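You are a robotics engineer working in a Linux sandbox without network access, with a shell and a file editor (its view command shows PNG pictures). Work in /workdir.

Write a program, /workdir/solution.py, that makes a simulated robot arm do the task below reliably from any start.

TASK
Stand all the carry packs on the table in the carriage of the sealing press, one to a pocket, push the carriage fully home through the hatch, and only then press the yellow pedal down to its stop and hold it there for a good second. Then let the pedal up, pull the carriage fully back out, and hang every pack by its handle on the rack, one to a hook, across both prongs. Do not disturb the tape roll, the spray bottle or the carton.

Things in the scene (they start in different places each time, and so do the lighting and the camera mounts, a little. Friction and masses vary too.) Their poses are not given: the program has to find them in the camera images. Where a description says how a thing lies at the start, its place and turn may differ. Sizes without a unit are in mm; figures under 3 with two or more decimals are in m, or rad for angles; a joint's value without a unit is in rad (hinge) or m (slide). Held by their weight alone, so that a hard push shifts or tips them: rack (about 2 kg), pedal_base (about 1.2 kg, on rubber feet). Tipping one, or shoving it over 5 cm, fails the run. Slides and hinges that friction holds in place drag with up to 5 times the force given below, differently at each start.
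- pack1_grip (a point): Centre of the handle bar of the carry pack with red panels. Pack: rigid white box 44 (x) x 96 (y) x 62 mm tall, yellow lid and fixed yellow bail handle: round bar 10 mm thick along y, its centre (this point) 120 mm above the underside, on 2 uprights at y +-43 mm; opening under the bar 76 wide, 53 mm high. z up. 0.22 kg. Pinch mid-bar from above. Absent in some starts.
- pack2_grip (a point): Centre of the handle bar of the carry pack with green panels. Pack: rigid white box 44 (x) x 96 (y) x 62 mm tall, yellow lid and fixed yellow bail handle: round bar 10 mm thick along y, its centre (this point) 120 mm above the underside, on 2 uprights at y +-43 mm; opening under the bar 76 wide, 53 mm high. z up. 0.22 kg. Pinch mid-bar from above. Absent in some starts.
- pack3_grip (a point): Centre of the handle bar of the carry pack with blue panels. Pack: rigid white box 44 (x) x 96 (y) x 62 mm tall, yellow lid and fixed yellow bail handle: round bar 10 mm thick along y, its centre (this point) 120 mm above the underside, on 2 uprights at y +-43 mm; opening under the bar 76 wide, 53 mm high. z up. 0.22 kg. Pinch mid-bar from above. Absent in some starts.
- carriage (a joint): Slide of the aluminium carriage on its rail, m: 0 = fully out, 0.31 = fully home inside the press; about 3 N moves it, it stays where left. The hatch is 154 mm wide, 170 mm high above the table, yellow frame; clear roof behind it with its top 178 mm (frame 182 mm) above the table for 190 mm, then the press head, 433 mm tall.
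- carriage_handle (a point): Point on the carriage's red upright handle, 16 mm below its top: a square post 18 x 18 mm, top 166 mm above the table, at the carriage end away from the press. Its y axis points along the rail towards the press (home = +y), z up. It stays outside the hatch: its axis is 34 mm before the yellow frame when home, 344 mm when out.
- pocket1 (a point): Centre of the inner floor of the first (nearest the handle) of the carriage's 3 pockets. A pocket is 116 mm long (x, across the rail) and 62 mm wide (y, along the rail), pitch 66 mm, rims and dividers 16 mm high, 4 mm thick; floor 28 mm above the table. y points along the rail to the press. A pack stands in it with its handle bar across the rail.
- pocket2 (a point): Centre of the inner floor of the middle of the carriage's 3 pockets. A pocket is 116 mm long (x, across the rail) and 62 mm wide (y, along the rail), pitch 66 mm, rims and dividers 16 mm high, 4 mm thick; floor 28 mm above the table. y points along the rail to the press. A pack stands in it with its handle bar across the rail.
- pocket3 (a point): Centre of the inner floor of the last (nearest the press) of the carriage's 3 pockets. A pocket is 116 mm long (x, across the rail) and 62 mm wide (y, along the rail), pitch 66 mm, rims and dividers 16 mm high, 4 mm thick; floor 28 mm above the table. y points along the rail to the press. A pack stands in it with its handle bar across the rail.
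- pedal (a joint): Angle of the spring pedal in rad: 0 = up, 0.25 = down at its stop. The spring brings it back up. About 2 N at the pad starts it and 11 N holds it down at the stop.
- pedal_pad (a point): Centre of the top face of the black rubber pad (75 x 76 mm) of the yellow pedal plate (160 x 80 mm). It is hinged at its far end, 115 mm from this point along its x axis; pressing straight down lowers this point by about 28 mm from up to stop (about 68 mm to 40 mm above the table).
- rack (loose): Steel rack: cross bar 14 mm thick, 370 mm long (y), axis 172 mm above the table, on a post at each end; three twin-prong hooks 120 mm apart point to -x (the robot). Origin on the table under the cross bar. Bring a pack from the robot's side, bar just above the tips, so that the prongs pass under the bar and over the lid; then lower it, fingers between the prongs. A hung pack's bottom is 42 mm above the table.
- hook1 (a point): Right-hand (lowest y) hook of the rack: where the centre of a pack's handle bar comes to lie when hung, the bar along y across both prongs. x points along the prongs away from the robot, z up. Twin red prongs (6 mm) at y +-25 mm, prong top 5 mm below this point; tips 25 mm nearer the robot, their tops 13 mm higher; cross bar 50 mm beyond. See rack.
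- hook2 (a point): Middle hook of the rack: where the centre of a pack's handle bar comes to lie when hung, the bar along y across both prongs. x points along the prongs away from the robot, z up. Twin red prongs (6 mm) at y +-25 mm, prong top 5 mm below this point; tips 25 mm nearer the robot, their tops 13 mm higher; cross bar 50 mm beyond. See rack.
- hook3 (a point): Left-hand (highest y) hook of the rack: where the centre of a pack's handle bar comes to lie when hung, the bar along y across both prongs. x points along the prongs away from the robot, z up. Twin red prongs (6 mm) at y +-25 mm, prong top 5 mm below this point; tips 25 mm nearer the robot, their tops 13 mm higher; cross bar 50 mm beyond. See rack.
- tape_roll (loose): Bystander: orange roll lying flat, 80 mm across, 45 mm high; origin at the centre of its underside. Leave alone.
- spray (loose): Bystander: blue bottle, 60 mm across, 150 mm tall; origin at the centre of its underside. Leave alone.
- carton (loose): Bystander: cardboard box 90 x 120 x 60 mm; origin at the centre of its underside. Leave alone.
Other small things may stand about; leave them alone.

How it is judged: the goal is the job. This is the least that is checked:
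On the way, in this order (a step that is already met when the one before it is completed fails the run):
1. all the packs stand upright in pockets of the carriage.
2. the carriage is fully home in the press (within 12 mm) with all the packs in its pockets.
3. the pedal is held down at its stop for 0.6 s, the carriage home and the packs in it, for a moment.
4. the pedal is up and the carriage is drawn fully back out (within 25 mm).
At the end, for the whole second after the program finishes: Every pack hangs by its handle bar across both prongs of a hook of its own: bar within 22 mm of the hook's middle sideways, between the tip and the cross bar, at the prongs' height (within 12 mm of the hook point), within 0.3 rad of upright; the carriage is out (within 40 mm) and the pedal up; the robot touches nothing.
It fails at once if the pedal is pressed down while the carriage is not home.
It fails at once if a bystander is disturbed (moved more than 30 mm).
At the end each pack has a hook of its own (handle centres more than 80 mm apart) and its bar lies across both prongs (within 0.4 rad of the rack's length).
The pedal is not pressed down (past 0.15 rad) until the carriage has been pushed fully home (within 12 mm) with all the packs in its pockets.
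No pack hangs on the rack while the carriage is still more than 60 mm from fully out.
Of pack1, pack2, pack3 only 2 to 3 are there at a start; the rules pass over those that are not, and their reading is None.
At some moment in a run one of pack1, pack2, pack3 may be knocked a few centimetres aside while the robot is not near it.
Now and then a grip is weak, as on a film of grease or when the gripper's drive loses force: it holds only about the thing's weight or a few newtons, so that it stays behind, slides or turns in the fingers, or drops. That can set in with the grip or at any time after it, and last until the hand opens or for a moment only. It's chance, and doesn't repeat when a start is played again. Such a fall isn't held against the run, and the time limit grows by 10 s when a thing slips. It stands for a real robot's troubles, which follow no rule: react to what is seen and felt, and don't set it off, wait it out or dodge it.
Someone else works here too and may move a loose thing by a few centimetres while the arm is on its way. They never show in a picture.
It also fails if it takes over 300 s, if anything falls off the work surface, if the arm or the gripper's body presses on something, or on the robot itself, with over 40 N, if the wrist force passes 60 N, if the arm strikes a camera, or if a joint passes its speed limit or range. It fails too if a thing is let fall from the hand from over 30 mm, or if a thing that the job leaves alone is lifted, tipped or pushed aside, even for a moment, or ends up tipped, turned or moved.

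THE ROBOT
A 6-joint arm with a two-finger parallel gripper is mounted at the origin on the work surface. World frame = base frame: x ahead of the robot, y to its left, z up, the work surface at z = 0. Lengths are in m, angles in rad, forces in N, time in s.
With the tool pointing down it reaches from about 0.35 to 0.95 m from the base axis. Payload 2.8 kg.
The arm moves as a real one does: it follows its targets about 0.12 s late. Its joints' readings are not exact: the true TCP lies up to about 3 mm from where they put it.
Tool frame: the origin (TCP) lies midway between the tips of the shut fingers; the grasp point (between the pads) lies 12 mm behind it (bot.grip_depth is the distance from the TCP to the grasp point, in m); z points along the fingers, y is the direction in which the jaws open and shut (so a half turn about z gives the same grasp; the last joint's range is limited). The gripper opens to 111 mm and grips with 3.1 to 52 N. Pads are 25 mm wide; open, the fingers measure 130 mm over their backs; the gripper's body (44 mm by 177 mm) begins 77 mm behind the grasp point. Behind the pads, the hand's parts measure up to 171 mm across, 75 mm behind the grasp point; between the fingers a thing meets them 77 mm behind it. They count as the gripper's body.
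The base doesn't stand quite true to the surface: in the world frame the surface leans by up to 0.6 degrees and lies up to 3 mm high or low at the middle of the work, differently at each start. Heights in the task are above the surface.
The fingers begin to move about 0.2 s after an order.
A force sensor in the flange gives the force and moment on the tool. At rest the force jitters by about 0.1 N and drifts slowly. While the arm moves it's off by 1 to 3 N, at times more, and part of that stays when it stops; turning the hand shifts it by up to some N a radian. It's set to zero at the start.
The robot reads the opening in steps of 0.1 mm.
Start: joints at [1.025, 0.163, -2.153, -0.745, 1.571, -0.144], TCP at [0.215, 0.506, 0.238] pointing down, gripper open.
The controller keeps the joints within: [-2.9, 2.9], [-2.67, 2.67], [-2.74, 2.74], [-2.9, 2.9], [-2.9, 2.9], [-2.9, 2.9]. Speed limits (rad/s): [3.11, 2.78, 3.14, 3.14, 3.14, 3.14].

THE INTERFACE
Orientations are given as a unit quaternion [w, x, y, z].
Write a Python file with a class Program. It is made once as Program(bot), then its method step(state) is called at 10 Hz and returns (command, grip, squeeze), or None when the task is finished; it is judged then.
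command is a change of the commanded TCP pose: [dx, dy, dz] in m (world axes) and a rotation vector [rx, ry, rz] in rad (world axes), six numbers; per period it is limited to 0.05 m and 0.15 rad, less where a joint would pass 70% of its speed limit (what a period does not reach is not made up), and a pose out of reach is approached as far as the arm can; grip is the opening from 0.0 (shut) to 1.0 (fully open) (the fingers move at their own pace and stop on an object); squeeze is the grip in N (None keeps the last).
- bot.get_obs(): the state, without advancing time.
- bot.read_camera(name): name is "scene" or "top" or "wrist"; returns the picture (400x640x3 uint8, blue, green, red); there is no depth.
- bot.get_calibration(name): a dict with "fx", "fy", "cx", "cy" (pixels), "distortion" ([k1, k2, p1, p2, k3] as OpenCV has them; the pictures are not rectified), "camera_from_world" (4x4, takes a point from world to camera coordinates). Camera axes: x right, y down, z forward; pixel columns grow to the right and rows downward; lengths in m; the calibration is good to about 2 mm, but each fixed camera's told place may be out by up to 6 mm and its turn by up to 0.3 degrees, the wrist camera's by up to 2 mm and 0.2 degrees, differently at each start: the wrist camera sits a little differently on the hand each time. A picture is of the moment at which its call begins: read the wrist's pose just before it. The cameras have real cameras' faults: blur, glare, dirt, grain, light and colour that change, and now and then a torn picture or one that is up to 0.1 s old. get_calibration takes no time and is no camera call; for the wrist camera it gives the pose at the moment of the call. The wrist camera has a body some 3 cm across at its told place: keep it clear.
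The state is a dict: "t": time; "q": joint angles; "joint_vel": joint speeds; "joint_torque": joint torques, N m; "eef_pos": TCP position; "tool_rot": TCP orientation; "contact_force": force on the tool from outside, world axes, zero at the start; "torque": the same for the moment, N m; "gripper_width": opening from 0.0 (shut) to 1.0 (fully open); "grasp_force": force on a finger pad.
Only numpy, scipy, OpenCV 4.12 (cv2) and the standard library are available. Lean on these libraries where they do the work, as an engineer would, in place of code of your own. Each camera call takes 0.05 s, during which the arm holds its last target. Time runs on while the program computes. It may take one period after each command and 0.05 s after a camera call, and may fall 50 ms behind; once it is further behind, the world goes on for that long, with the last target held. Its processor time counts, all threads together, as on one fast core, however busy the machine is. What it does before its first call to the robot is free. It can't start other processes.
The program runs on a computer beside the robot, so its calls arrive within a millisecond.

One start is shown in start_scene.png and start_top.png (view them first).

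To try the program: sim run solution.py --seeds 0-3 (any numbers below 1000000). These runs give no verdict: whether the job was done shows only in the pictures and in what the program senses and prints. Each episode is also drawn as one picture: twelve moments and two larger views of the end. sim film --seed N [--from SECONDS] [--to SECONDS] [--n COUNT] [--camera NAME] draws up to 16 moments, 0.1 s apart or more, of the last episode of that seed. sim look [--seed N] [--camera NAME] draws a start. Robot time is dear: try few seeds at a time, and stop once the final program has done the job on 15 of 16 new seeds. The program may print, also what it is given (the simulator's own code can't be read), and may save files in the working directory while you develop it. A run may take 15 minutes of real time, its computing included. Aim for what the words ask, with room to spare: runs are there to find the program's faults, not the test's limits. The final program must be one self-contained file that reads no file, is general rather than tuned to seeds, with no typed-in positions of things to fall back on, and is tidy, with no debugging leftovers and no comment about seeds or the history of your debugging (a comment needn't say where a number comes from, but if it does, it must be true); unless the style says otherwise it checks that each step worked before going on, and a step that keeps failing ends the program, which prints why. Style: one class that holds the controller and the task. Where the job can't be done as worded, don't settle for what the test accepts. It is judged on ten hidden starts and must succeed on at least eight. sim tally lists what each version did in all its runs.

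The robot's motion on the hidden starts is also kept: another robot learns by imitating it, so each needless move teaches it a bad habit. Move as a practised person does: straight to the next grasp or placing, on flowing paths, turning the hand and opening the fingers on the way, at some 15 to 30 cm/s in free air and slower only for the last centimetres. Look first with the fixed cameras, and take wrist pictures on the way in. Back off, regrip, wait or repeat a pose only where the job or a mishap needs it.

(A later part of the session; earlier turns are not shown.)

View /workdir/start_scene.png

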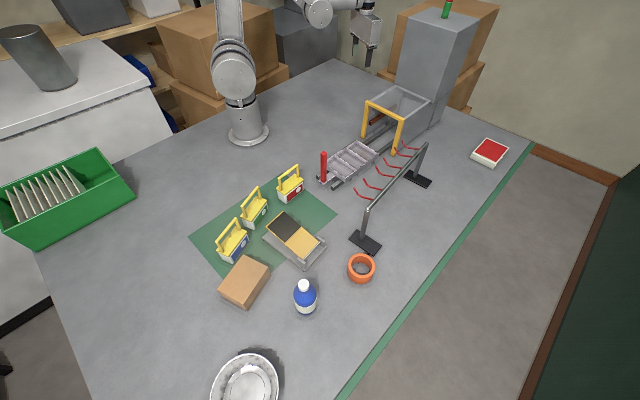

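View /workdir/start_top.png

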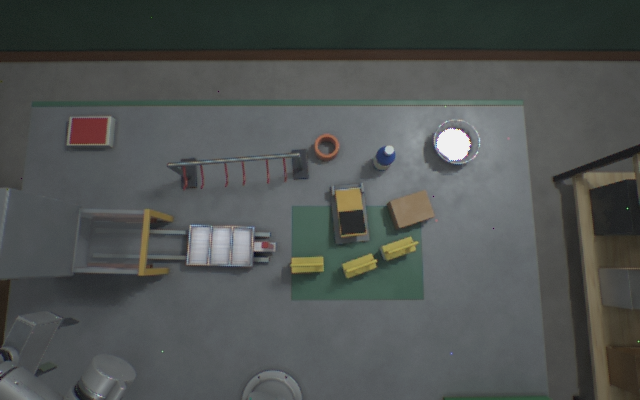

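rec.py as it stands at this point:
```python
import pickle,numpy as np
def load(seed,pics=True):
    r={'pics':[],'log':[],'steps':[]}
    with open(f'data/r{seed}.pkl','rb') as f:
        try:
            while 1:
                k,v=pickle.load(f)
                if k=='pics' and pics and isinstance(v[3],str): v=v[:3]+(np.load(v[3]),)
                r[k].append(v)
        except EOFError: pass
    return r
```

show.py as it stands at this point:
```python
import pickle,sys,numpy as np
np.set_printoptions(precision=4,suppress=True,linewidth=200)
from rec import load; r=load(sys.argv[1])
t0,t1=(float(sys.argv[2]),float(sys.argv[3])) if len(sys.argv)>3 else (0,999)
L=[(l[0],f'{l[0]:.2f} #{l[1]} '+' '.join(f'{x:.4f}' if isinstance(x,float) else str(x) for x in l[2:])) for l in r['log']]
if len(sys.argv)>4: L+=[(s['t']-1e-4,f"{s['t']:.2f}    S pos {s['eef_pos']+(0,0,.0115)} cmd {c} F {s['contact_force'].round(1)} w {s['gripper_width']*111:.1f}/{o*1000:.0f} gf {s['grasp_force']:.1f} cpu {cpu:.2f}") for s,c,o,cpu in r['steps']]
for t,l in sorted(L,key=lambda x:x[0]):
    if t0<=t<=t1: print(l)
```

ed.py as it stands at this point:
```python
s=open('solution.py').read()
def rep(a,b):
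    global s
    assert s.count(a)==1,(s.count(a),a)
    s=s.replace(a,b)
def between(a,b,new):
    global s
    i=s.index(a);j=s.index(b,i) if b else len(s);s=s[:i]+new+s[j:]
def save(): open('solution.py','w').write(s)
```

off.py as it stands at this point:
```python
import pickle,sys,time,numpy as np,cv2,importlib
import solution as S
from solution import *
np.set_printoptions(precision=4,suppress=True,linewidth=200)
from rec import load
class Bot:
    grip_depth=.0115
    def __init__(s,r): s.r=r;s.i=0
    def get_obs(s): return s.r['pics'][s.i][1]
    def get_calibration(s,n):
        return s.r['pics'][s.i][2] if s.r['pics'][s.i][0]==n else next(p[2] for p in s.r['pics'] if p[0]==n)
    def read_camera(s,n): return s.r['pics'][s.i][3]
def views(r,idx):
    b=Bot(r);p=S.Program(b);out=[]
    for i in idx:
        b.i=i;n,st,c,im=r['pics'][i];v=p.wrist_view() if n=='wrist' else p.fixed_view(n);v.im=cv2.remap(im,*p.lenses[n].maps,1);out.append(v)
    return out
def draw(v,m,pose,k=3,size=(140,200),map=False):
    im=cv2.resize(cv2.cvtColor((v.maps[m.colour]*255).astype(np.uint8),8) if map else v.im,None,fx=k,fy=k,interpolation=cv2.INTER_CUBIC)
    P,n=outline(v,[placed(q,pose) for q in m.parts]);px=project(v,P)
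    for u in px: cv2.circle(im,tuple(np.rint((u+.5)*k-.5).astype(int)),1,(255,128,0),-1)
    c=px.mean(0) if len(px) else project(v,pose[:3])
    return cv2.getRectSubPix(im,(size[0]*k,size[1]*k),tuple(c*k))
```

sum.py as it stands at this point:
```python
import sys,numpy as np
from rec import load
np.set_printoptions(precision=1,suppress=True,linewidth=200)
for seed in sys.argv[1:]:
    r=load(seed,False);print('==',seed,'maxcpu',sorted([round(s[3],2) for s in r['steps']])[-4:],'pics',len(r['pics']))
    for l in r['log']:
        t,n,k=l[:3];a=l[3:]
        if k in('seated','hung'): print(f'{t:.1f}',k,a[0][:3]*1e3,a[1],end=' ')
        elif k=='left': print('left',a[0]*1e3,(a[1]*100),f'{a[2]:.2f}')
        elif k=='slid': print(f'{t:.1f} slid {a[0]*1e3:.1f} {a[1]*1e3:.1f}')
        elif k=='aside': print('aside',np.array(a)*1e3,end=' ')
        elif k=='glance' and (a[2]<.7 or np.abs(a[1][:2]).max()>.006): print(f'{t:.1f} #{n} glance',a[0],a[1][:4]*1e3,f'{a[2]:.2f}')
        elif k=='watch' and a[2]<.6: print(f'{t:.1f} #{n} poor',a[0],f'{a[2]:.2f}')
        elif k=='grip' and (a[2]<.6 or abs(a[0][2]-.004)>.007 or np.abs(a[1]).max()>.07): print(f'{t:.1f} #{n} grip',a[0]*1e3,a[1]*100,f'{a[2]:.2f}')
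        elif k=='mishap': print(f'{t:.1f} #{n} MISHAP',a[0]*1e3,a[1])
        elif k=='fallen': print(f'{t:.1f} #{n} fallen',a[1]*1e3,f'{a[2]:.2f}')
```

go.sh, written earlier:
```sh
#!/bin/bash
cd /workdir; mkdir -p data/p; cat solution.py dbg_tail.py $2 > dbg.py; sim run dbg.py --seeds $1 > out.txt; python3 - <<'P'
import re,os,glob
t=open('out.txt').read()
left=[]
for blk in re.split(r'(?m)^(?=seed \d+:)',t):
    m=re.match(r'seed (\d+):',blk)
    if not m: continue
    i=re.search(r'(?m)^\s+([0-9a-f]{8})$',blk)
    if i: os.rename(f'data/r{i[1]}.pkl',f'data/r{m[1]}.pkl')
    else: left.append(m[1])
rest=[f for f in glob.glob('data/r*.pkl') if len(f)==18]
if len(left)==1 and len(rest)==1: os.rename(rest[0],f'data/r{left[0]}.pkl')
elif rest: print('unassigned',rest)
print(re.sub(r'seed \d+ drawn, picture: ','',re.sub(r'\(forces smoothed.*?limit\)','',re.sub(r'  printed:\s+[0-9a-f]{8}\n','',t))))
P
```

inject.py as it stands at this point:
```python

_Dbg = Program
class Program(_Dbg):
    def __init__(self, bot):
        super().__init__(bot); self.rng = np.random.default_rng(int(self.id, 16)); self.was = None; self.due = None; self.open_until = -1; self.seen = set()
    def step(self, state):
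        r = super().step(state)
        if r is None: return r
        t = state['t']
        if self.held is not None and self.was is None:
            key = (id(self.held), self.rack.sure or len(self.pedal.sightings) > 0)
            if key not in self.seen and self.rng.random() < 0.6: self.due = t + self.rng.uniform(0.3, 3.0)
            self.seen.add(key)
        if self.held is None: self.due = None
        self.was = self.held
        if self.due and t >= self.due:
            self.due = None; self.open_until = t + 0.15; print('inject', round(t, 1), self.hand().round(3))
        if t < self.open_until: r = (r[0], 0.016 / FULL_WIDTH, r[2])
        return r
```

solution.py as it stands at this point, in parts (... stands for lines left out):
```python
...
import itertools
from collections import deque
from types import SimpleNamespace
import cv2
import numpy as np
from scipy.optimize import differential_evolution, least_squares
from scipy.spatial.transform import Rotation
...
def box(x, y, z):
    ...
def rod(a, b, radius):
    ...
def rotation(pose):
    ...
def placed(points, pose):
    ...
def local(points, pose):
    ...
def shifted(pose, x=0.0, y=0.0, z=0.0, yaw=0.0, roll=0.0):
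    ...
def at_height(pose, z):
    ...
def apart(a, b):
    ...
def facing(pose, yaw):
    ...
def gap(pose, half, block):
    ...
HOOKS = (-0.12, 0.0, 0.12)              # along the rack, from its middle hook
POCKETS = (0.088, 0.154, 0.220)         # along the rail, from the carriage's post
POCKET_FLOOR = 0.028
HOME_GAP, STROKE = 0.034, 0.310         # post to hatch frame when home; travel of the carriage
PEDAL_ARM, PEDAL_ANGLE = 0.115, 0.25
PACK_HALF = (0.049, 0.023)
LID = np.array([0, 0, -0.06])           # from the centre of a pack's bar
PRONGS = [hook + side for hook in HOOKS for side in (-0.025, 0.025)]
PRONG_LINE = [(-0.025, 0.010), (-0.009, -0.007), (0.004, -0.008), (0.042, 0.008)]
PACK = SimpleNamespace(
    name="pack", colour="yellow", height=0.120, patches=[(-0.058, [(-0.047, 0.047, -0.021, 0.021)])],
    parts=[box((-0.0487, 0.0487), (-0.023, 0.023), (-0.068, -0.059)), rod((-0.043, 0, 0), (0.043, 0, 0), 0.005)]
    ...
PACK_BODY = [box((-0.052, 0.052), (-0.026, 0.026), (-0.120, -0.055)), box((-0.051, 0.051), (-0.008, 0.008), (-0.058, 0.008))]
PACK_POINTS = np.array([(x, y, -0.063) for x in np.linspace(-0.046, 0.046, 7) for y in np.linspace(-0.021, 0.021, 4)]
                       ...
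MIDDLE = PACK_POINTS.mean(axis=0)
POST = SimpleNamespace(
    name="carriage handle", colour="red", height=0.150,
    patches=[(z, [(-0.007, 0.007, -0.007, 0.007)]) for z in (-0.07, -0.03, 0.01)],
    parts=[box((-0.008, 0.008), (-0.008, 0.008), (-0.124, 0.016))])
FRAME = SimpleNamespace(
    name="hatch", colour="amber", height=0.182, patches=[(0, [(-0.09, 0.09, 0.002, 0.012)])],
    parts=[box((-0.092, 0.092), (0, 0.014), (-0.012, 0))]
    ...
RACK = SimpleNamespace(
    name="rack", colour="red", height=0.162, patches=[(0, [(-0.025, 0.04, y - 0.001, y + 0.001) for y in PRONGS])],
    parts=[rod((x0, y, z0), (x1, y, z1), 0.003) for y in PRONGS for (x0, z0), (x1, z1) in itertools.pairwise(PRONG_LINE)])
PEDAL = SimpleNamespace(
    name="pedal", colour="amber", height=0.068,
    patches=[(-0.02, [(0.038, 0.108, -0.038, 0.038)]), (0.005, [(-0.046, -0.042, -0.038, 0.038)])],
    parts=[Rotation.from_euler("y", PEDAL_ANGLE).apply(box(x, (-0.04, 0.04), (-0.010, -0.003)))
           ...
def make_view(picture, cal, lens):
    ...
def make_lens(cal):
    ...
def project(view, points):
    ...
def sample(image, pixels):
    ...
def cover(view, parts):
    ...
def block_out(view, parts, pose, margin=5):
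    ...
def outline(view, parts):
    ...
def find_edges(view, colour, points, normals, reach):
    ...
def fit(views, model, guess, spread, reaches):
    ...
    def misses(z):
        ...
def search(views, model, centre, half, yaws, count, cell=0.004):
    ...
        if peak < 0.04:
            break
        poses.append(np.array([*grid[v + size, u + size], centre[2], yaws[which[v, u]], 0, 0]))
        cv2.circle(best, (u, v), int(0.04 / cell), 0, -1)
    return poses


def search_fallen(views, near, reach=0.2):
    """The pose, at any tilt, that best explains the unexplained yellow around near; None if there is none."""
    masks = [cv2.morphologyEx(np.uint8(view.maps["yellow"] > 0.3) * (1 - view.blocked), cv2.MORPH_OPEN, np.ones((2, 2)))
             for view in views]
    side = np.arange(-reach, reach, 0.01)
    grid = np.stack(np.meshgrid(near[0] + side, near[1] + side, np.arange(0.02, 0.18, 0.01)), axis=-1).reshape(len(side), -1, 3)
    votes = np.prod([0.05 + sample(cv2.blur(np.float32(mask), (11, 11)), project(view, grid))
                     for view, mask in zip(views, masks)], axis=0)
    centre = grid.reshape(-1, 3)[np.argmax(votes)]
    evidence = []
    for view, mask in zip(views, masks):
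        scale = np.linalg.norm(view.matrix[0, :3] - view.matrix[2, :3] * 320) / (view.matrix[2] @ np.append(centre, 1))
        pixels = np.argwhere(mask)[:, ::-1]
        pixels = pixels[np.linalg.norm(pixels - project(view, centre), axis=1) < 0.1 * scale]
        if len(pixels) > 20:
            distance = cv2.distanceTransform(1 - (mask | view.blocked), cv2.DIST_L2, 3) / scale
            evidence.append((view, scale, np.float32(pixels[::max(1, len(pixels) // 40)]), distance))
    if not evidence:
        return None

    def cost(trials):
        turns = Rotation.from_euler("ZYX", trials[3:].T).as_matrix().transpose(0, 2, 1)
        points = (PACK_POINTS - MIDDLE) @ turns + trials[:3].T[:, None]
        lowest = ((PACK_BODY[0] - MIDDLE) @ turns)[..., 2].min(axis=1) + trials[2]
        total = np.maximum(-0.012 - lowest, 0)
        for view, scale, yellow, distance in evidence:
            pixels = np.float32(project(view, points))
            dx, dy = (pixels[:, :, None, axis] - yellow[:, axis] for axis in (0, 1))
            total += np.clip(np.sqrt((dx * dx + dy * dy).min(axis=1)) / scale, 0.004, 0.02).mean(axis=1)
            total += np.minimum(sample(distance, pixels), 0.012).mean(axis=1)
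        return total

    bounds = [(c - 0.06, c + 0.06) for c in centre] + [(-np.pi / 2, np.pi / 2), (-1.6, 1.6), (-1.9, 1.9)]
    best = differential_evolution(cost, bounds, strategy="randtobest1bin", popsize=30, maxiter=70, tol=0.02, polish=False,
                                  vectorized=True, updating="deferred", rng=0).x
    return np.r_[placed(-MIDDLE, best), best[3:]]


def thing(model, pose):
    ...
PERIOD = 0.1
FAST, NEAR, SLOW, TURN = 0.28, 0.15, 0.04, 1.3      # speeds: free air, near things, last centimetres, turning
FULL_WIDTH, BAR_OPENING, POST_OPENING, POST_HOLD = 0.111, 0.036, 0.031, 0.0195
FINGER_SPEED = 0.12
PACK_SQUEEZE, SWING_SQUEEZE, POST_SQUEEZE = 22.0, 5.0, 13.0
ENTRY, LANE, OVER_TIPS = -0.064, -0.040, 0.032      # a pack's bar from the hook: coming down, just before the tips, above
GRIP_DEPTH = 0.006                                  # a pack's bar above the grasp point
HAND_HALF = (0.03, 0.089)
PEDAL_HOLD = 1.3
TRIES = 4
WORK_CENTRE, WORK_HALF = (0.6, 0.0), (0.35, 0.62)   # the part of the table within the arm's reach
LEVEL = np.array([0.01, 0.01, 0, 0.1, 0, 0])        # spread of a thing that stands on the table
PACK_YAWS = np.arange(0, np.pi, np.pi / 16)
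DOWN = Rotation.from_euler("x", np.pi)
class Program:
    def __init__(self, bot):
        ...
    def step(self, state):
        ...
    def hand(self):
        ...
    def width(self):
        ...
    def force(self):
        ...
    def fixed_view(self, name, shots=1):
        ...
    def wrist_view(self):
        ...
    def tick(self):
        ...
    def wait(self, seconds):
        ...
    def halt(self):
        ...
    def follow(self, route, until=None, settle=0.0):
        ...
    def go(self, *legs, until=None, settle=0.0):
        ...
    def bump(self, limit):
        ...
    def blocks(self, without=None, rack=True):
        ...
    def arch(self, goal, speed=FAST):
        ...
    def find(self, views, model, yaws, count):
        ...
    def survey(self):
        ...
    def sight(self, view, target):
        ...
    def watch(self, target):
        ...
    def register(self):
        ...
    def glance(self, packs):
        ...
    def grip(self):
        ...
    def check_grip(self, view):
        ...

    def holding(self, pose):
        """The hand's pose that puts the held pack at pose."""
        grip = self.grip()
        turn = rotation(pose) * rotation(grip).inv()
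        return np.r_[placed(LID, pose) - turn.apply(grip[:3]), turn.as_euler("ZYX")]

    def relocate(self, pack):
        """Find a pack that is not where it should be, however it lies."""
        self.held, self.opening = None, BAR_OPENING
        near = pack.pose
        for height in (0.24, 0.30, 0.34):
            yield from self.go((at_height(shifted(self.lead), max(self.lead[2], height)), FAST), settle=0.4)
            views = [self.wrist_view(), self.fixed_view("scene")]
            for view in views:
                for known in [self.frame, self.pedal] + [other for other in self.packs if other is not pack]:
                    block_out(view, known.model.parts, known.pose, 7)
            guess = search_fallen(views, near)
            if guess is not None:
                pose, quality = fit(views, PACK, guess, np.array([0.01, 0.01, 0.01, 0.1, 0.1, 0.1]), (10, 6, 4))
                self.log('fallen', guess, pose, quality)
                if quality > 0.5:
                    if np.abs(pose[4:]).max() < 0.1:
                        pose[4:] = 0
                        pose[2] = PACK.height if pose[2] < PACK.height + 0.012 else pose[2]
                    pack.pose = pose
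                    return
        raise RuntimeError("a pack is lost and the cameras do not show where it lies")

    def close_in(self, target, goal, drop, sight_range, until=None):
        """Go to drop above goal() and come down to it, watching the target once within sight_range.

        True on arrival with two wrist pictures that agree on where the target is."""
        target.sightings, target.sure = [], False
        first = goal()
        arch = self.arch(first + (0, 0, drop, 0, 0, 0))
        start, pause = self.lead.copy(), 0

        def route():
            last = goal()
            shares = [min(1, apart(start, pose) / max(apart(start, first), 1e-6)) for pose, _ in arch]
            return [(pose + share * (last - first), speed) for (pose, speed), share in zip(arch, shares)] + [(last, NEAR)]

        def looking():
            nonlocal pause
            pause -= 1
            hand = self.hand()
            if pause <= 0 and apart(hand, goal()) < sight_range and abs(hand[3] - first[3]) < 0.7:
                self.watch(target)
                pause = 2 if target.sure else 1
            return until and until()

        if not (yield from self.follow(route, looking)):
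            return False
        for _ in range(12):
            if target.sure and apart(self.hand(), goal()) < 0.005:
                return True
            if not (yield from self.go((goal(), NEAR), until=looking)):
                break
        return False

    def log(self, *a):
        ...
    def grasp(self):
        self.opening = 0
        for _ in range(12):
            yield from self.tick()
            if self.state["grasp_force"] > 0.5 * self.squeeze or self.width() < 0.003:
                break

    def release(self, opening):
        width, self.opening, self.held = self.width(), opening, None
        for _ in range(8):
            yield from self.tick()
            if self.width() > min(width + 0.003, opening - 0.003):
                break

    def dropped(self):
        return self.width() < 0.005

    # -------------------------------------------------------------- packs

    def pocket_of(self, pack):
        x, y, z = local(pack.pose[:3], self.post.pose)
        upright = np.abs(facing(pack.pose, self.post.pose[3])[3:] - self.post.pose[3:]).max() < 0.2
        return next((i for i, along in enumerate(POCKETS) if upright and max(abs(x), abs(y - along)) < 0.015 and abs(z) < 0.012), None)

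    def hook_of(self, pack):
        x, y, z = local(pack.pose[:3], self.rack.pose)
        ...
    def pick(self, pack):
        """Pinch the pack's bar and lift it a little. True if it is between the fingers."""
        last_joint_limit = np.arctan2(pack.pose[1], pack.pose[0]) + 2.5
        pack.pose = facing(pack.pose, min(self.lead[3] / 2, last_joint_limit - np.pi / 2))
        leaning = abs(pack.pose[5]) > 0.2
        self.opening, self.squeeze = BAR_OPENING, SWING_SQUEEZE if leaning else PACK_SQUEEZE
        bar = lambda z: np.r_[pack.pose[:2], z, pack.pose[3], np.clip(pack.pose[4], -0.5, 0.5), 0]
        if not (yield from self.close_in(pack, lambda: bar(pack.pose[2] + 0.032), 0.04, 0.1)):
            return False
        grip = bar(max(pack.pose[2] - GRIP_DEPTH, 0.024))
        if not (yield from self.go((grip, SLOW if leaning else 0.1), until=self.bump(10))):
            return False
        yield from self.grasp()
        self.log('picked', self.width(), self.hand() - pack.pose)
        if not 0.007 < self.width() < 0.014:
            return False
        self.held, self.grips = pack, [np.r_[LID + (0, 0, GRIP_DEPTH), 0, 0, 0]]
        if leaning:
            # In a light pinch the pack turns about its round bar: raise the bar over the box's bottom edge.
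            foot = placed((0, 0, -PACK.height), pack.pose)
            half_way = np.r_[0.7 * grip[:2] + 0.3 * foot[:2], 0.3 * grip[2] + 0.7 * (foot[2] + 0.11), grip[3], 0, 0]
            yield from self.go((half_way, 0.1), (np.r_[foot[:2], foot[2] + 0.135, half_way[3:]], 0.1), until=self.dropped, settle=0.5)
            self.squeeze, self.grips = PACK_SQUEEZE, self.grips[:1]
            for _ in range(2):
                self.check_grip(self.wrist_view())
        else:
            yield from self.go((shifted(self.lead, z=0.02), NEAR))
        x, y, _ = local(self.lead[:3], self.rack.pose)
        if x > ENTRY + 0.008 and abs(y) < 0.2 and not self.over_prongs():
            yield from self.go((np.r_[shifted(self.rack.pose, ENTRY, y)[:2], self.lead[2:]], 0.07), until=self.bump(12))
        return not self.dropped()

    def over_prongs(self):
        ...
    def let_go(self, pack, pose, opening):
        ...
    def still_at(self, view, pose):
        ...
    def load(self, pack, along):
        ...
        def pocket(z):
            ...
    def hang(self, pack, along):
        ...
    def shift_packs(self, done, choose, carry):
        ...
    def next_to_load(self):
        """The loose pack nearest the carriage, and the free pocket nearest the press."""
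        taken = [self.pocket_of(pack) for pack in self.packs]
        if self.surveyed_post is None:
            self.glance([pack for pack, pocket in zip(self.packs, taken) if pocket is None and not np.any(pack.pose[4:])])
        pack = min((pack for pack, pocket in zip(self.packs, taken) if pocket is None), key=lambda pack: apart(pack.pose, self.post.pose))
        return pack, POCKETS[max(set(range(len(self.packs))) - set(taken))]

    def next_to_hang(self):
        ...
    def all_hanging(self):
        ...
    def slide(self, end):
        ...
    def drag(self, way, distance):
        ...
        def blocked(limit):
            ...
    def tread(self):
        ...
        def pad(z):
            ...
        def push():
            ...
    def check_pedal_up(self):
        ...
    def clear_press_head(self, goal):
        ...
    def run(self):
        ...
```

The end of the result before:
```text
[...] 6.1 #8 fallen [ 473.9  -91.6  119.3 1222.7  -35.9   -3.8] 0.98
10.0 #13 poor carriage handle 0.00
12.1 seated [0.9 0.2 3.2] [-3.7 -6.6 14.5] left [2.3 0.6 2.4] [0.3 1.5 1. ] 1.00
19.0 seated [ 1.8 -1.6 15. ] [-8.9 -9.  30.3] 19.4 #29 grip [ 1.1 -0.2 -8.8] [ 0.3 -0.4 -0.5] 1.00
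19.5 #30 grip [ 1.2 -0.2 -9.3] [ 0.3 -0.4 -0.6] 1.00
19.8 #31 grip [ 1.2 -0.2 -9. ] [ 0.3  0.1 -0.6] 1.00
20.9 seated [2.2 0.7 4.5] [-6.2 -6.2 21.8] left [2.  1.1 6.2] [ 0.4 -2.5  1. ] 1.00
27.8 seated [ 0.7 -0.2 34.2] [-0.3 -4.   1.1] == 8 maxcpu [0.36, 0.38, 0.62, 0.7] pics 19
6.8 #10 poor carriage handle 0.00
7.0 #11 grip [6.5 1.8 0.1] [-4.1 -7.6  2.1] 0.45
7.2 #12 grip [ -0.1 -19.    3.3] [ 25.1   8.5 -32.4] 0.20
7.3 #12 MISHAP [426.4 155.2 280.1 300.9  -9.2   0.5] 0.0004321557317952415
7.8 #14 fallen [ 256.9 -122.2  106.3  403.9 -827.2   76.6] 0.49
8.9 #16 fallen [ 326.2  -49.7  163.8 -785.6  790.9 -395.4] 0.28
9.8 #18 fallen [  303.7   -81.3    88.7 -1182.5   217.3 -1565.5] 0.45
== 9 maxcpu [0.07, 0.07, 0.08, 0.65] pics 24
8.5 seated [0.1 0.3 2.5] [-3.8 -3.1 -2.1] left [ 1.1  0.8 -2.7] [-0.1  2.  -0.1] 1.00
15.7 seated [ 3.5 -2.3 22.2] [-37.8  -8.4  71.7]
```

```bash
cd /workdir; python3 - <<'E'
from rec import load
import cv2,numpy as np
a=load(8)['pics'];b=load(5)['pics']
cv2.imwrite('a.png',np.vstack([np.hstack([a[13][3],a[14][3]]),np.hstack([b[58][3],b[59][3]])]))
E
python3 show.py 9 15 16 s | cut -c1-150
```

View /workdir/a.png

```text
15.09    S pos [0.461  0.1177 0.2254] cmd [0.4609 0.1212 0.195  0.046  0.     0.    ] F [-3.2 -1.1 -3.6] w 9.4/0 gf 22.0 cpu 0.00
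15.19    S pos [0.4624 0.1185 0.2154] cmd [0.4608 0.1214 0.182  0.046  0.     0.    ] F [-3.7 -2.9 -0.9] w 9.4/0 gf 22.0 cpu 0.00
15.29    S pos [0.4623 0.1185 0.2016] cmd [0.4607 0.1215 0.1713 0.046  0.     0.    ] F [-2.9 -2.5 -3.4] w 9.4/0 gf 22.0 cpu 0.00
15.39    S pos [0.4622 0.1187 0.188 ] cmd [0.4607 0.1215 0.1633 0.046  0.     0.    ] F [-3.7 -2.8 -0.8] w 14.7/0 gf 0.0 cpu 0.00
15.49    S pos [0.462  0.1187 0.1763] cmd [0.4607 0.1215 0.158  0.046  0.     0.    ] F [-3.6 -3.  -0.6] w 15.8/0 gf 0.0 cpu 0.00
15.59    S pos [0.4618 0.1187 0.1676] cmd [0.4607 0.1215 0.154  0.046  0.     0.    ] F [-3.1 -2.3 -0.3] w 8.4/0 gf 0.0 cpu 0.00
15.69    S pos [0.4644 0.1192 0.1642] cmd [0.4642 0.1192 0.1642 0.046  0.     0.    ] F [-37.8  -8.4  71.7] w 1.2/36 gf 35.5 cpu 0.00
15.69 #23 seated [ 0.0035 -0.0023  0.0222 -0.0076 -0.0131 -0.0009] [-37.7864  -8.392   71.7495]
```

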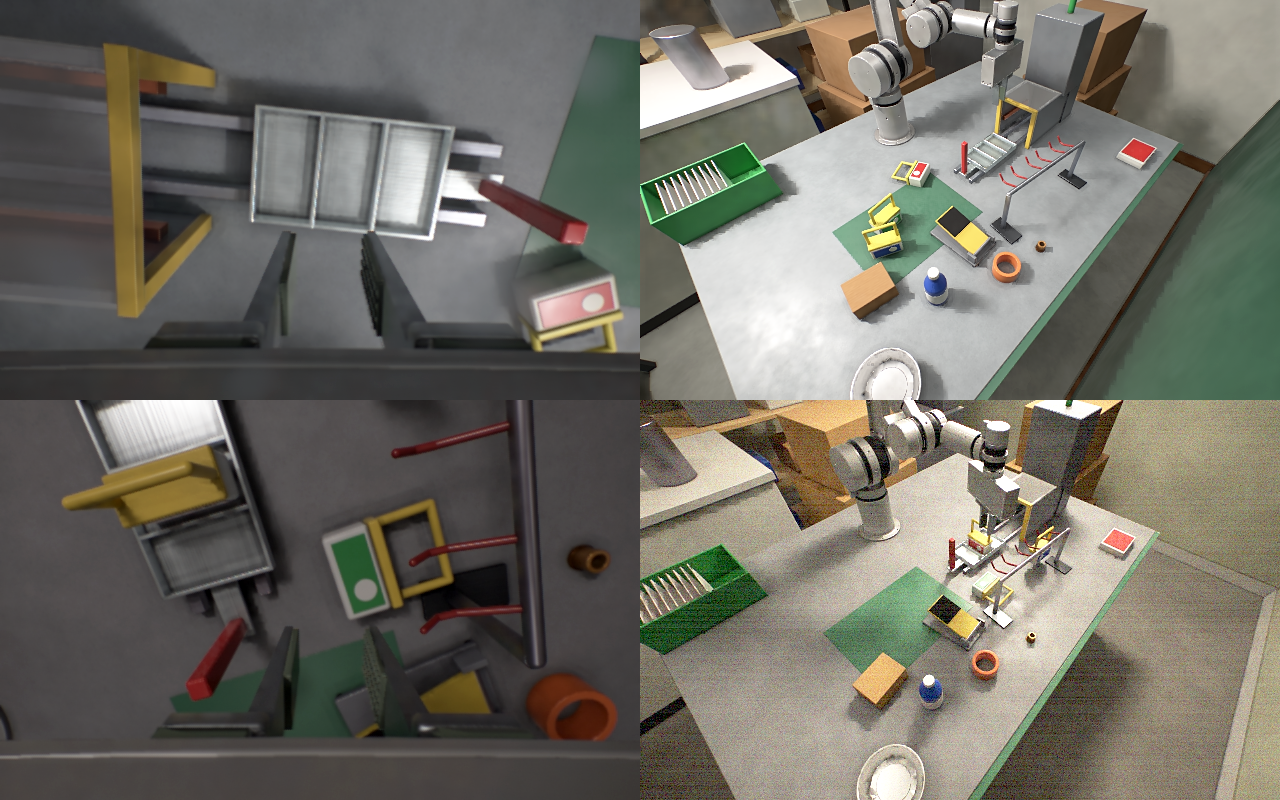

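```bash
cd /workdir; python3 - <<'E'
from ed import *
rep("near, reach=0.2)","near, reach=0.3)")
rep('''    def dropped(self):
        return self.width() < 0.005
''','''    def dropped(self):
        """Whether the fingers have shut on nothing. A hand on its way down halts, so as not to follow the pack."""
        gone = self.width() < 0.006
        if gone and self.lead[2] < self.hand()[2] - 0.003:
            self.halt()
        return gone
''')
between("    def relocate(","    def close_in(",'''    def relocate(self, pack):
        """Find a pack that is not where it should be, however it lies."""
        self.held, self.opening = None, BAR_OPENING
        near = pack.pose
        yield from self.go((at_height(shifted(self.lead), max(self.lead[2], 0.24)), FAST), settle=0.4)
        for _ in range(TRIES):
            views = [self.wrist_view(), self.fixed_view("scene"), self.fixed_view("top")]
            for view in views:
                for known in [self.frame, self.pedal] + [other for other in self.packs if other is not pack]:
                    block_out(view, known.model.parts, known.pose, 9 if view.close else 5)
            guess, witnesses = search_fallen(views, near)
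            if witnesses:
                pose, quality = fit(witnesses[:2], PACK, guess, np.array([0.01, 0.01, 0.01, 0.1, 0.1, 0.1]), (10, 6, 4))
                self.log('fallen', guess, pose, quality)
                if quality > 0.65:
                    if np.abs(pose[4:]).max() < 0.1:
                        pose[4:] = 0
                        pose[2] = PACK.height if pose[2] < PACK.height + 0.012 else pose[2]
                    pack.pose = pose
                    return
                near = pose
            above = near[:2] * max(1, 0.38 / np.hypot(*near[:2]))
            yield from self.go((np.r_[above, max(self.lead[2], 0.24), self.lead[3] / 2, 0, 0], FAST), settle=0.4)
        raise RuntimeError("a pack is lost and the cameras do not show where it lies")

''')
rep('''around near; None if there is none."""''','''around near, and the views that show it."""''')
rep("    if not evidence:\n        return None","    if not evidence:\n        return near, []")
rep("return np.r_[placed(-MIDDLE, best), best[3:]]","return np.r_[placed(-MIDDLE, best), best[3:]], [view for view, *_ in evidence]")
rep("for view, scale, yellow, distance in evidence:","for view, scale, yellow, distance in evidence[:2]:")
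rep('''        if not (yield from self.close_in(pack, lambda: bar(''','''        if np.hypot(*pack.pose[:2]) < 0.33 or any(top > pack.pose[2] + 0.065 and gap(pack.pose, HAND_HALF, block) < 0
                                                  for block, top in self.blocks(without=pack)):
            raise RuntimeError("a pack has fallen where the hand cannot get at its bar")
        if not (yield from self.close_in(pack, lambda: bar(''')
rep("HAND_HALF = (0.03, 0.089)","HAND_HALF = (0.025, 0.089)")
save()
E
sed -i 's/0.016 \/ FULL/0.0115 \/ FULL/; s/t + 0.15/t + 0.05/' inject.py
cat > t7.py <<'E'
from off import *
for seed,idx in((8,[13,14]),(5,[58,59]),(5,[12,13]),(7,[7,8])):
    r=load(seed);V=views(r,idx);sv=[l for l in r['log'] if l[2]=='survey'][0]
    near=[l for l in r['log'] if l[2]=='mishap' and l[1]==idx[0]-1][0][3]
    for v in V:
        block_out(v,FRAME.parts,sv[3],9);block_out(v,PEDAL.parts,sv[6],9)
        if idx[0]<20:
            P=sorted(sv[7:],key=lambda p:apart(p,sv[4]))[1:]
            for p in P: block_out(v,PACK.parts,p,9)
    t=time.time();g,w=search_fallen(V,near);print(seed,g,len(w),*fit(w,PACK,g,np.array([.01,.01,.01,.1,.1,.1]),(10,6,4)),time.time()-t)
E
OMP_NUM_THREADS=1 python3 t7.py;  ./go.sh 5,7,9,10 inject.py; python3 sum.py 5 7 9 10 | grep -v '^left'
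```

```text
8 [ 0.2577 -0.1117  0.0282  0.7324 -0.6351 -1.8758] 2 [ 0.2531 -0.1095  0.035   0.7194 -0.479  -1.8004] 0.6041666666666666 0.5768108367919922
5 [ 0.4342  0.1783  0.138  -0.0379 -0.075  -0.0263] 2 [ 0.4347  0.1744  0.144  -0.042  -0.0403 -0.0025] 0.9664429530201343 0.44340014457702637
5 [ 0.4467  0.2495  0.1412 -0.073  -0.0428 -0.0484] 2 [ 0.447   0.2467  0.148  -0.0365 -0.0157  0.0113] 0.9847328244274809 0.43811631202697754
7 [ 0.4738 -0.0856  0.1208  1.2745  0.0506 -0.0701] 2 [ 0.4746 -0.0888  0.1241  1.2145 -0.0187  0.0005] 1.0 0.448225736618042
seed 5: ran (54.38 s, 0.88 s of it while the program computed)
  peaks : {'wrist_N': 37.46, 'joint_speed': 0.61}
    inject 13.3 [ 0.438 -0.134  0.266  0.768 -0.003 -0.003]
    inject 51.7 [ 0.461  0.249  0.196 -0.264 -0.006  0.003]
    Stopped at 52.6 s: a pack has fallen where the hand cannot get at its bar
seed 7: stopped at 21.63 s: the arm or the gripper's body pressed on something with over 40 N (gripper body/arm wrist3 on press_c6) (21.63 s, 1.39 s of it while the program computed)
  peaks : {'wrist_N': 58.59, 'joint_speed': 0.55}
    inject 6.0 [ 0.454  0.065  0.307  0.638 -0.002  0.001]
    inject 10.9 [ 0.389 -0.201  0.15   1.165 -0.004  0.012]
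seed 9: ran (56.66 s, 0.56 s of it while the program computed)
  peaks : {'wrist_N': 35.58, 'joint_speed': 0.51}; upsets: ['pack1 was moved 22 mm at 3.1 s', 'pack3 knocked at 43.9 s']
    inject 14.9 [ 0.461  0.093  0.261 -0.046 -0.01  -0.001]
    inject 53.4 [ 0.536  0.003  0.193  1.488 -0.002  0.01 ]
    Stopped at 54.9 s: a pack has fallen where the hand cannot get at its bar
seed 10: ran (36.69 s, 2.49 s of it while the program computed)
  peaks : {'wrist_N': 12.68, 'joint_speed': 0.63}; upsets: ['pack2 knocked at 17.9 s']
    inject 5.4 [ 0.444 -0.107  0.287  1.271 -0.001 -0.   ]
    Stopped at 34.9 s: a pack has fallen where the hand cannot get at its bar
/workdir/pics/film_93_5.png
/workdir/pics/film_93_7.png
/workdir/pics/film_93_9.png
/workdir/pics/film_93_10.png
4 run

== 5 maxcpu [0.12, 0.59, 0.67, 0.69] pics 60
8.0 seated [2.  1.7 4.9] [-2.8 -3.4 27.1] left [-1.1  1.8  6.7] [ 0.4 -5.7  1.2] 0.99
13.7 #16 MISHAP [436.7 -30.6 304.2 490.   -3.   -0.7] 0.004033453496755587
14.2 #19 fallen [ 558.7 -108.9   75.5  534.2   19.8 1031.9] 0.93
19.5 #25 grip [-1.3  6.9  8. ] [ 0.6  1.4 13.2] 0.72
19.6 #26 grip [-2.8  8.4 -3.4] [ 0.7  0.6 11.5] 0.98
20.7 #27 grip [-3.2  3.8 -5.8] [ 0.2 -0.2 12.3] 1.00
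20.9 #28 grip [-3.   3.6 -4.7] [ 0.6 -0.  11. ] 1.00
21.1 #29 grip [-2.8  3.7 -4.3] [ 0.6  0.5 11.8] 0.98
21.4 #30 grip [-2.8  3.8 -4.7] [ 0.5  0.6 10. ] 1.00
22.4 seated [1.5 2.1 4.4] [-1.7 -4.5 25.5] left [0.4 0.1 2.5] [ 0.7 -0.4  1.4] 1.00
30.6 seated [0.1 0.3 2.6] [ 3.3 -1.5  3. ] left [1.9 0.2 2.2] [0.5 0.5 0.8] 1.00
35.5 slid 308.8 310.7
48.2 slid -310.9 -310.3
aside [ 0.  39.3 39.3 63.3] 52.1 #56 MISHAP [ 509.3  263.7  214.  -776.    -3.7    5.2] 0.004033453496755587
52.6 #59 fallen [ 694.2  306.3   54.  1227.3 1340.2  683.4] 0.77
== 7 maxcpu [0.53, 0.65, 0.71, 0.79] pics 45
6.0 #8 poor carriage handle 0.00
6.5 #11 grip [-8.2  4.6  0.8] [-3.  13.4  6.7] 0.18
6.5 #11 MISHAP [449.7 169.4 275.3 199.7 -11.5   1.6] 0.0014405191059841385
7.1 #14 fallen [  400.8   295.5    63.1   185.4    64.5 -1516.5] 0.90
11.3 #19 MISHAP [ 400.1 -130.5  234.6  963.6   -0.6    1.6] 0.004033453496755587
11.8 #22 fallen [ 404.6 -153.4  113.8  971.3  -39.2   19.8] 0.99
16.2 #31 grip [ 1.4  1.5 13.9] [  5.  -26.4  -6.4] 0.84
16.8 seated [ 9.2  0.1 59.3] [ 0.1  3.7 38.8] 16.9 #33 grip [-0.8 -0.7 13.3] [ 0.1  1.9 -0.6] 0.61
17.1 #34 grip [-1.  -0.1 11.6] [-0.2  1.6 -0.2] 0.61
17.3 #35 grip [-6.2 -0.3 12.5] [0.  3.4 0.2] 0.96
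17.6 #36 grip [-6.1 -0.3 12.8] [ 0.3  3.9 -0.8] 0.93
17.9 seated [ 6.2  3.2 50.9] [ 7.1  2.1 40. ] left [-4.1 -8.3  2.8] [-0.4  0.3 20.1] 0.52
18.6 #38 MISHAP [450.3 232.8 213.  -43.9   7.6  -3.3] 0.035580821917808224
19.1 #41 fallen [  430.9   444.5    50.7  1290.2   400.4 -1647.9] 0.51
20.9 #44 fallen [  486.5   463.4    59.8  -275.    331.2 -1700.1] 0.61
== 9 maxcpu [0.1, 0.1, 0.65, 0.66] pics 68
8.6 seated [0.1 0.4 2.4] [-3.2 -1.8 -2. ] left [ 1.4  0.9 -2.1] [ 0.   2.2 -0.1] 1.00
15.4 seated [ 2.1 -2.7 60. ] [-3.  -3.   0.1] left [ 2.  -6.7 -0.2] [ 1.6 -1.1 -0.3] 1.00
21.4 #29 poor carriage handle 0.00
22.9 seated [0.1 0.4 2.5] [-2.9 -3.2 -2.5] left [ 1.4  0.7 -2.6] [-0.1  1.9 -0.4] 1.00
27.7 slid 282.4 280.7
36.5 #42 poor carriage handle 0.59
36.7 #43 poor carriage handle 0.55
40.2 slid -309.3 -308.7
aside [-30.   15.  -10.1  13.9] 47.3 hung [0.8 0.5 0.8] [-6.3  0.8 -2.1] left [ 2.6 -0.9 -3.6] [-0.6  1.6 -1.8] 0.94
aside [-10.   12.5   2.6  23.2] 53.8 hung [-27.2   0.6  36.9] [-0.4  1.1 -1. ] left [ 6.  -5.1 18.4] [ 3.   0.  -0.3] 0.14
54.4 #64 MISHAP [ 564.9   10.3  205.6 1486.6   -2.5   13.6] 0.029530641672674836
54.9 #67 fallen [ 708.1   16.7   28.7 1767.4  105.1 1530.4] 0.75
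== 10 maxcpu [0.61, 0.69, 0.69, 0.76] pics 78
5.8 #6 MISHAP [447.9 -11.3 308.7 832.6  -3.7  -3.4] 0.004033453496755587
6.3 #9 fallen [  490.1   156.1    85.1   382.6  1610.6 -1132.9] 0.67
7.3 #10 poor pack 0.46
7.4 #11 poor pack 0.40
7.6 #12 poor pack 0.59
7.7 #13 poor pack 0.36
7.9 #14 poor pack 0.26
8.0 #15 poor pack 0.44
8.2 #16 poor pack 0.29
8.3 #17 poor pack 0.26
8.5 #18 poor pack 0.25
8.6 #19 poor pack 0.26
8.8 #20 poor pack 0.27
8.9 #21 poor pack 0.26
9.1 #22 poor pack 0.25
9.2 #23 poor pack 0.27
9.4 #24 poor pack 0.25
9.5 #25 poor pack 0.26
9.7 #26 poor pack 0.24
9.8 #27 poor pack 0.25
10.0 #27 MISHAP [490.1 156.5 117.3 382.6 499.3  -0.1] 0.03601297764960346
10.9 #30 fallen [  433.5   139.     51.1   -47.      8.8 -1612.2] 0.90
13.8 #35 MISHAP [434.1 141.   48.7 -49.7 -21.3   0.8] 0.018294592645998562
14.9 #38 fallen [  433.8   138.2    52.2   -54.4    47.1 -1586. ] 0.86
17.5 #42 MISHAP [435.1 140.6  54.4 -53.6 -38.2   1.4] 0.016854073540014423
18.6 #45 fallen [  433.9   138.1    52.1   -55.8    34.9 -1587.2] 0.87
21.3 #49 MISHAP [434.4 140.   54.8 -55.  -53.9   0.7] 0.01757433309300649
22.4 #52 fallen [  433.8   137.5    51.9   -56.     59.7 -1581.6] 0.86
25.1 #56 MISHAP [434.3 139.2  54.7 -53.1 -54.4   0.7] 0.01757433309300649
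26.2 #59 fallen [ 431.8   74.9   65.2  -74.5  -87.5 1569. ] 0.61
27.3 #62 fallen [  432.3   137.2    49.3   -48.     22.8 -1626.2] 0.80
30.1 #67 MISHAP [ 436.3  137.7   57.5  -45.3 -121.3    5.3] 0.016854073540014423
31.2 #70 fallen [  433.7   135.3    53.3   -52.9    17.1 -1591.1] 0.85
33.8 #74 MISHAP [433.5 136.3  55.6 -55.8 -43.8   0.2] 0.018150540735400147
34.9 #77 fallen [ 432.    70.1   68.4  -56.5  -69.3 1493.1] 0.69
```

```bash
cd /workdir; python3 - <<'E'
from ed import *
rep('''            above = near[:2] * max(1, 0.38 / np.hypot(*near[:2]))
''','''            x, y, _ = local(near[:3], self.frame.pose)
            above = shifted(self.frame.pose, x, min(y, 0.06))[:2]       # short of the press head
            above *= max(1, 0.38 / np.hypot(*above))
''')
rep("for _ in range(12):\n            if target.sure and","for _ in range(10):\n            if target.sure and")
rep("        grip = bar(max(pack.pose[2] - GRIP_DEPTH, 0.024))\n",'''        floor = max([top for block, top in blocks if top < pack.pose[2] and gap(pack.pose, (0.013, 0.027), block) < 0] + [0.008])
        grip = bar(max(pack.pose[2] - GRIP_DEPTH, floor + self.bot.grip_depth + 0.002))
''')
rep('''        if np.hypot(*pack.pose[:2]) < 0.33 or any(top > pack.pose[2] + 0.065 and gap(pack.pose, HAND_HALF, block) < 0
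                                                  for block, top in self.blocks(without=pack)):''','''        blocks = self.blocks(without=pack)
        if np.hypot(*pack.pose[:2]) < 0.32 or any(top > pack.pose[2] + 0.065 and gap(pack.pose, HAND_HALF, block) < 0 for block, top in blocks):''')
rep("key=lambda pack: apart(pack.pose, self.post.pose))","key=lambda pack: (not np.any(pack.pose[4:]), apart(pack.pose, self.post.pose)))")
rep('"""The loose pack nearest the carriage, and','"""A fallen pack or else the one nearest the carriage, and')
save()
E
cat > gf.py <<'E'
import sys,numpy as np
from rec import load
for seed in sys.argv[1:]:
    r=load(seed,False)
    x=[(round(s['t'],1),round(s['grasp_force'],1)) for s,c,o,_ in r['steps'] if o==0 and .075<s['gripper_width']<.092 and s['grasp_force']<15]
    if x: print(seed,x[:30])
E
./go.sh 200-207; python3 sum.py 20{0..7} | grep -e == -e MIS -e fallen -e poor -e grip -e slid -e glance; python3 gf.py 20{0..7} 0 1 2 3 4 11 103 114 131 125
```

```text
seed 200: ran (47.7 s, 0.25 s of it while the program computed)
  peaks : {'wrist_N': 37.44, 'joint_speed': 0.6}
seed 201: ran (49.8 s, 0.25 s of it while the program computed)
  peaks : {'wrist_N': 36.66, 'joint_speed': 0.48}; upsets: ['pack3 knocked at 11.5 s']
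seed 202: ran (48.24 s, 0.24 s of it while the program computed)
  peaks : {'wrist_N': 33.68, 'joint_speed': 0.58}; upsets: ['pack1 knocked at 40.8 s']
seed 203: ran (65.25 s, 0.3 s of it while the program computed)
  peaks : {'wrist_N': 35.42, 'joint_speed': 0.53}; upsets: ['pack1 was moved 23 mm at 3.1 s', 'pack3 knocked at 15.7 s']
seed 204: ran (62.77 s, 0.32 s of it while the program computed)
  peaks : {'wrist_N': 37.3, 'joint_speed': 0.55}; upsets: ['pack1 knocked at 28.6 s']
seed 205: ran (49.42 s, 0.27 s of it while the program computed)
  peaks : {'wrist_N': 37.34, 'joint_speed': 0.46}; upsets: ['pack1 was moved 21 mm at 3.8 s', 'pack1 knocked at 17.8 s']
seed 206: ran (64.58 s, 0.23 s of it while the program computed)
  peaks : {'wrist_N': 36.54, 'joint_speed': 0.54}; upsets: ['pack1 was moved 22 mm at 11.3 s']
seed 207: ran (49.48 s, 0.28 s of it while the program computed)
  peaks : {'wrist_N': 35.51, 'joint_speed': 0.54}; upsets: ['pack1 was moved 16 mm at 3.0 s']
/workdir/pics/film_101_200.png
/workdir/pics/film_101_201.png
/workdir/pics/film_101_202.png
/workdir/pics/film_101_203.png
/workdir/pics/film_101_204.png
/workdir/pics/film_101_205.png
/workdir/pics/film_101_206.png
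/workdir/pics/film_101_207.png
8 run

== 200 maxcpu [0.1, 0.1, 0.1, 0.72] pics 55
19.6 slid 286.5 283.4
32.0 slid -310.9 -310.3
32.9 #34 poor pack 0.57
== 201 maxcpu [0.1, 0.1, 0.11, 0.64] pics 55
14.8 #16 poor carriage handle 0.00
15.1 #18 grip [-0.9  0.4 -3.2] [-0.3  0.7 -1. ] 0.98
21.3 slid 281.6 280.3
34.0 slid -310.5 -309.9
== 202 maxcpu [0.1, 0.1, 0.12, 0.56] pics 52
20.2 slid 295.9 294.1
23.1 #27 poor pedal 0.49
33.1 slid -311.2 -310.6
== 203 maxcpu [0.1, 0.11, 0.12, 0.7] pics 77
14.4 #20 poor carriage handle 0.00
16.8 #26 glance pack [-41.6  -6.    0.    3. ] 1.00
29.6 slid 297.4 298.3
42.2 slid -309.6 -309.0
== 204 maxcpu [0.09, 0.09, 0.12, 0.56] pics 73
6.1 #7 poor carriage handle 0.00
14.1 #18 poor carriage handle 0.00
27.8 slid 309.5 309.7
39.8 slid -311.8 -311.2
== 205 maxcpu [0.09, 0.09, 0.1, 0.56] pics 55
9.0 #12 glance pack [ -2.1 -20.    0.   -1.4] 0.93
21.4 slid 292.9 291.5
34.0 slid -311.5 -311.1
== 206 maxcpu [0.09, 0.11, 0.11, 0.58] pics 71
13.9 #17 poor carriage handle 0.00
14.7 #21 grip [-1.3 -0.1 -3.8] [0.1 0.3 1.4] 1.00
16.2 #23 glance pack [-8.1 20.9  0.  -0.5] 0.95
28.6 slid 272.5 270.2
31.5 #37 poor pedal 0.51
41.6 slid -309.3 -308.8
aside [-10.   17.8   7.8   7.1] 45.7 #45 grip [ 0.2 -0.8  5.3] [-0.6  2.6 11.7] 0.98
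== 207 maxcpu [0.08, 0.09, 0.1, 0.41] pics 56
8.9 #14 glance pack [16.9  2.6  0.   2.5] 0.93
14.6 #18 poor carriage handle 0.00
21.0 slid 277.7 277.8
34.1 slid -312.2 -311.7
204 [(56.8, 5.6), (56.9, 5.3), (57.0, 5.3), (57.1, 5.3), (57.2, 5.3), (57.3, 5.3), (57.4, 5.3), (57.5, 5.3), (57.6, 5.3), (57.7, 5.3), (57.8, 5.3), (57.9, 5.3), (58.1, 5.3), (58.2, 5.3), (58.3, 5.3), (58.5, 5.3), (58.6, 5.3), (58.7, 5.3), (58.8, 5.3), (59.0, 5.3), (59.1, 5.3), (59.2, 5.3), (59.3, 5.3), (59.4, 5.3), (59.5, 5.3), (59.6, 5.3), (59.7, 5.3), (59.8, 5.3), (59.9, 5.3), (60.0, 5.3)]
205 [(45.4, 12.3)]
1 [(59.6, 14.1)]
```

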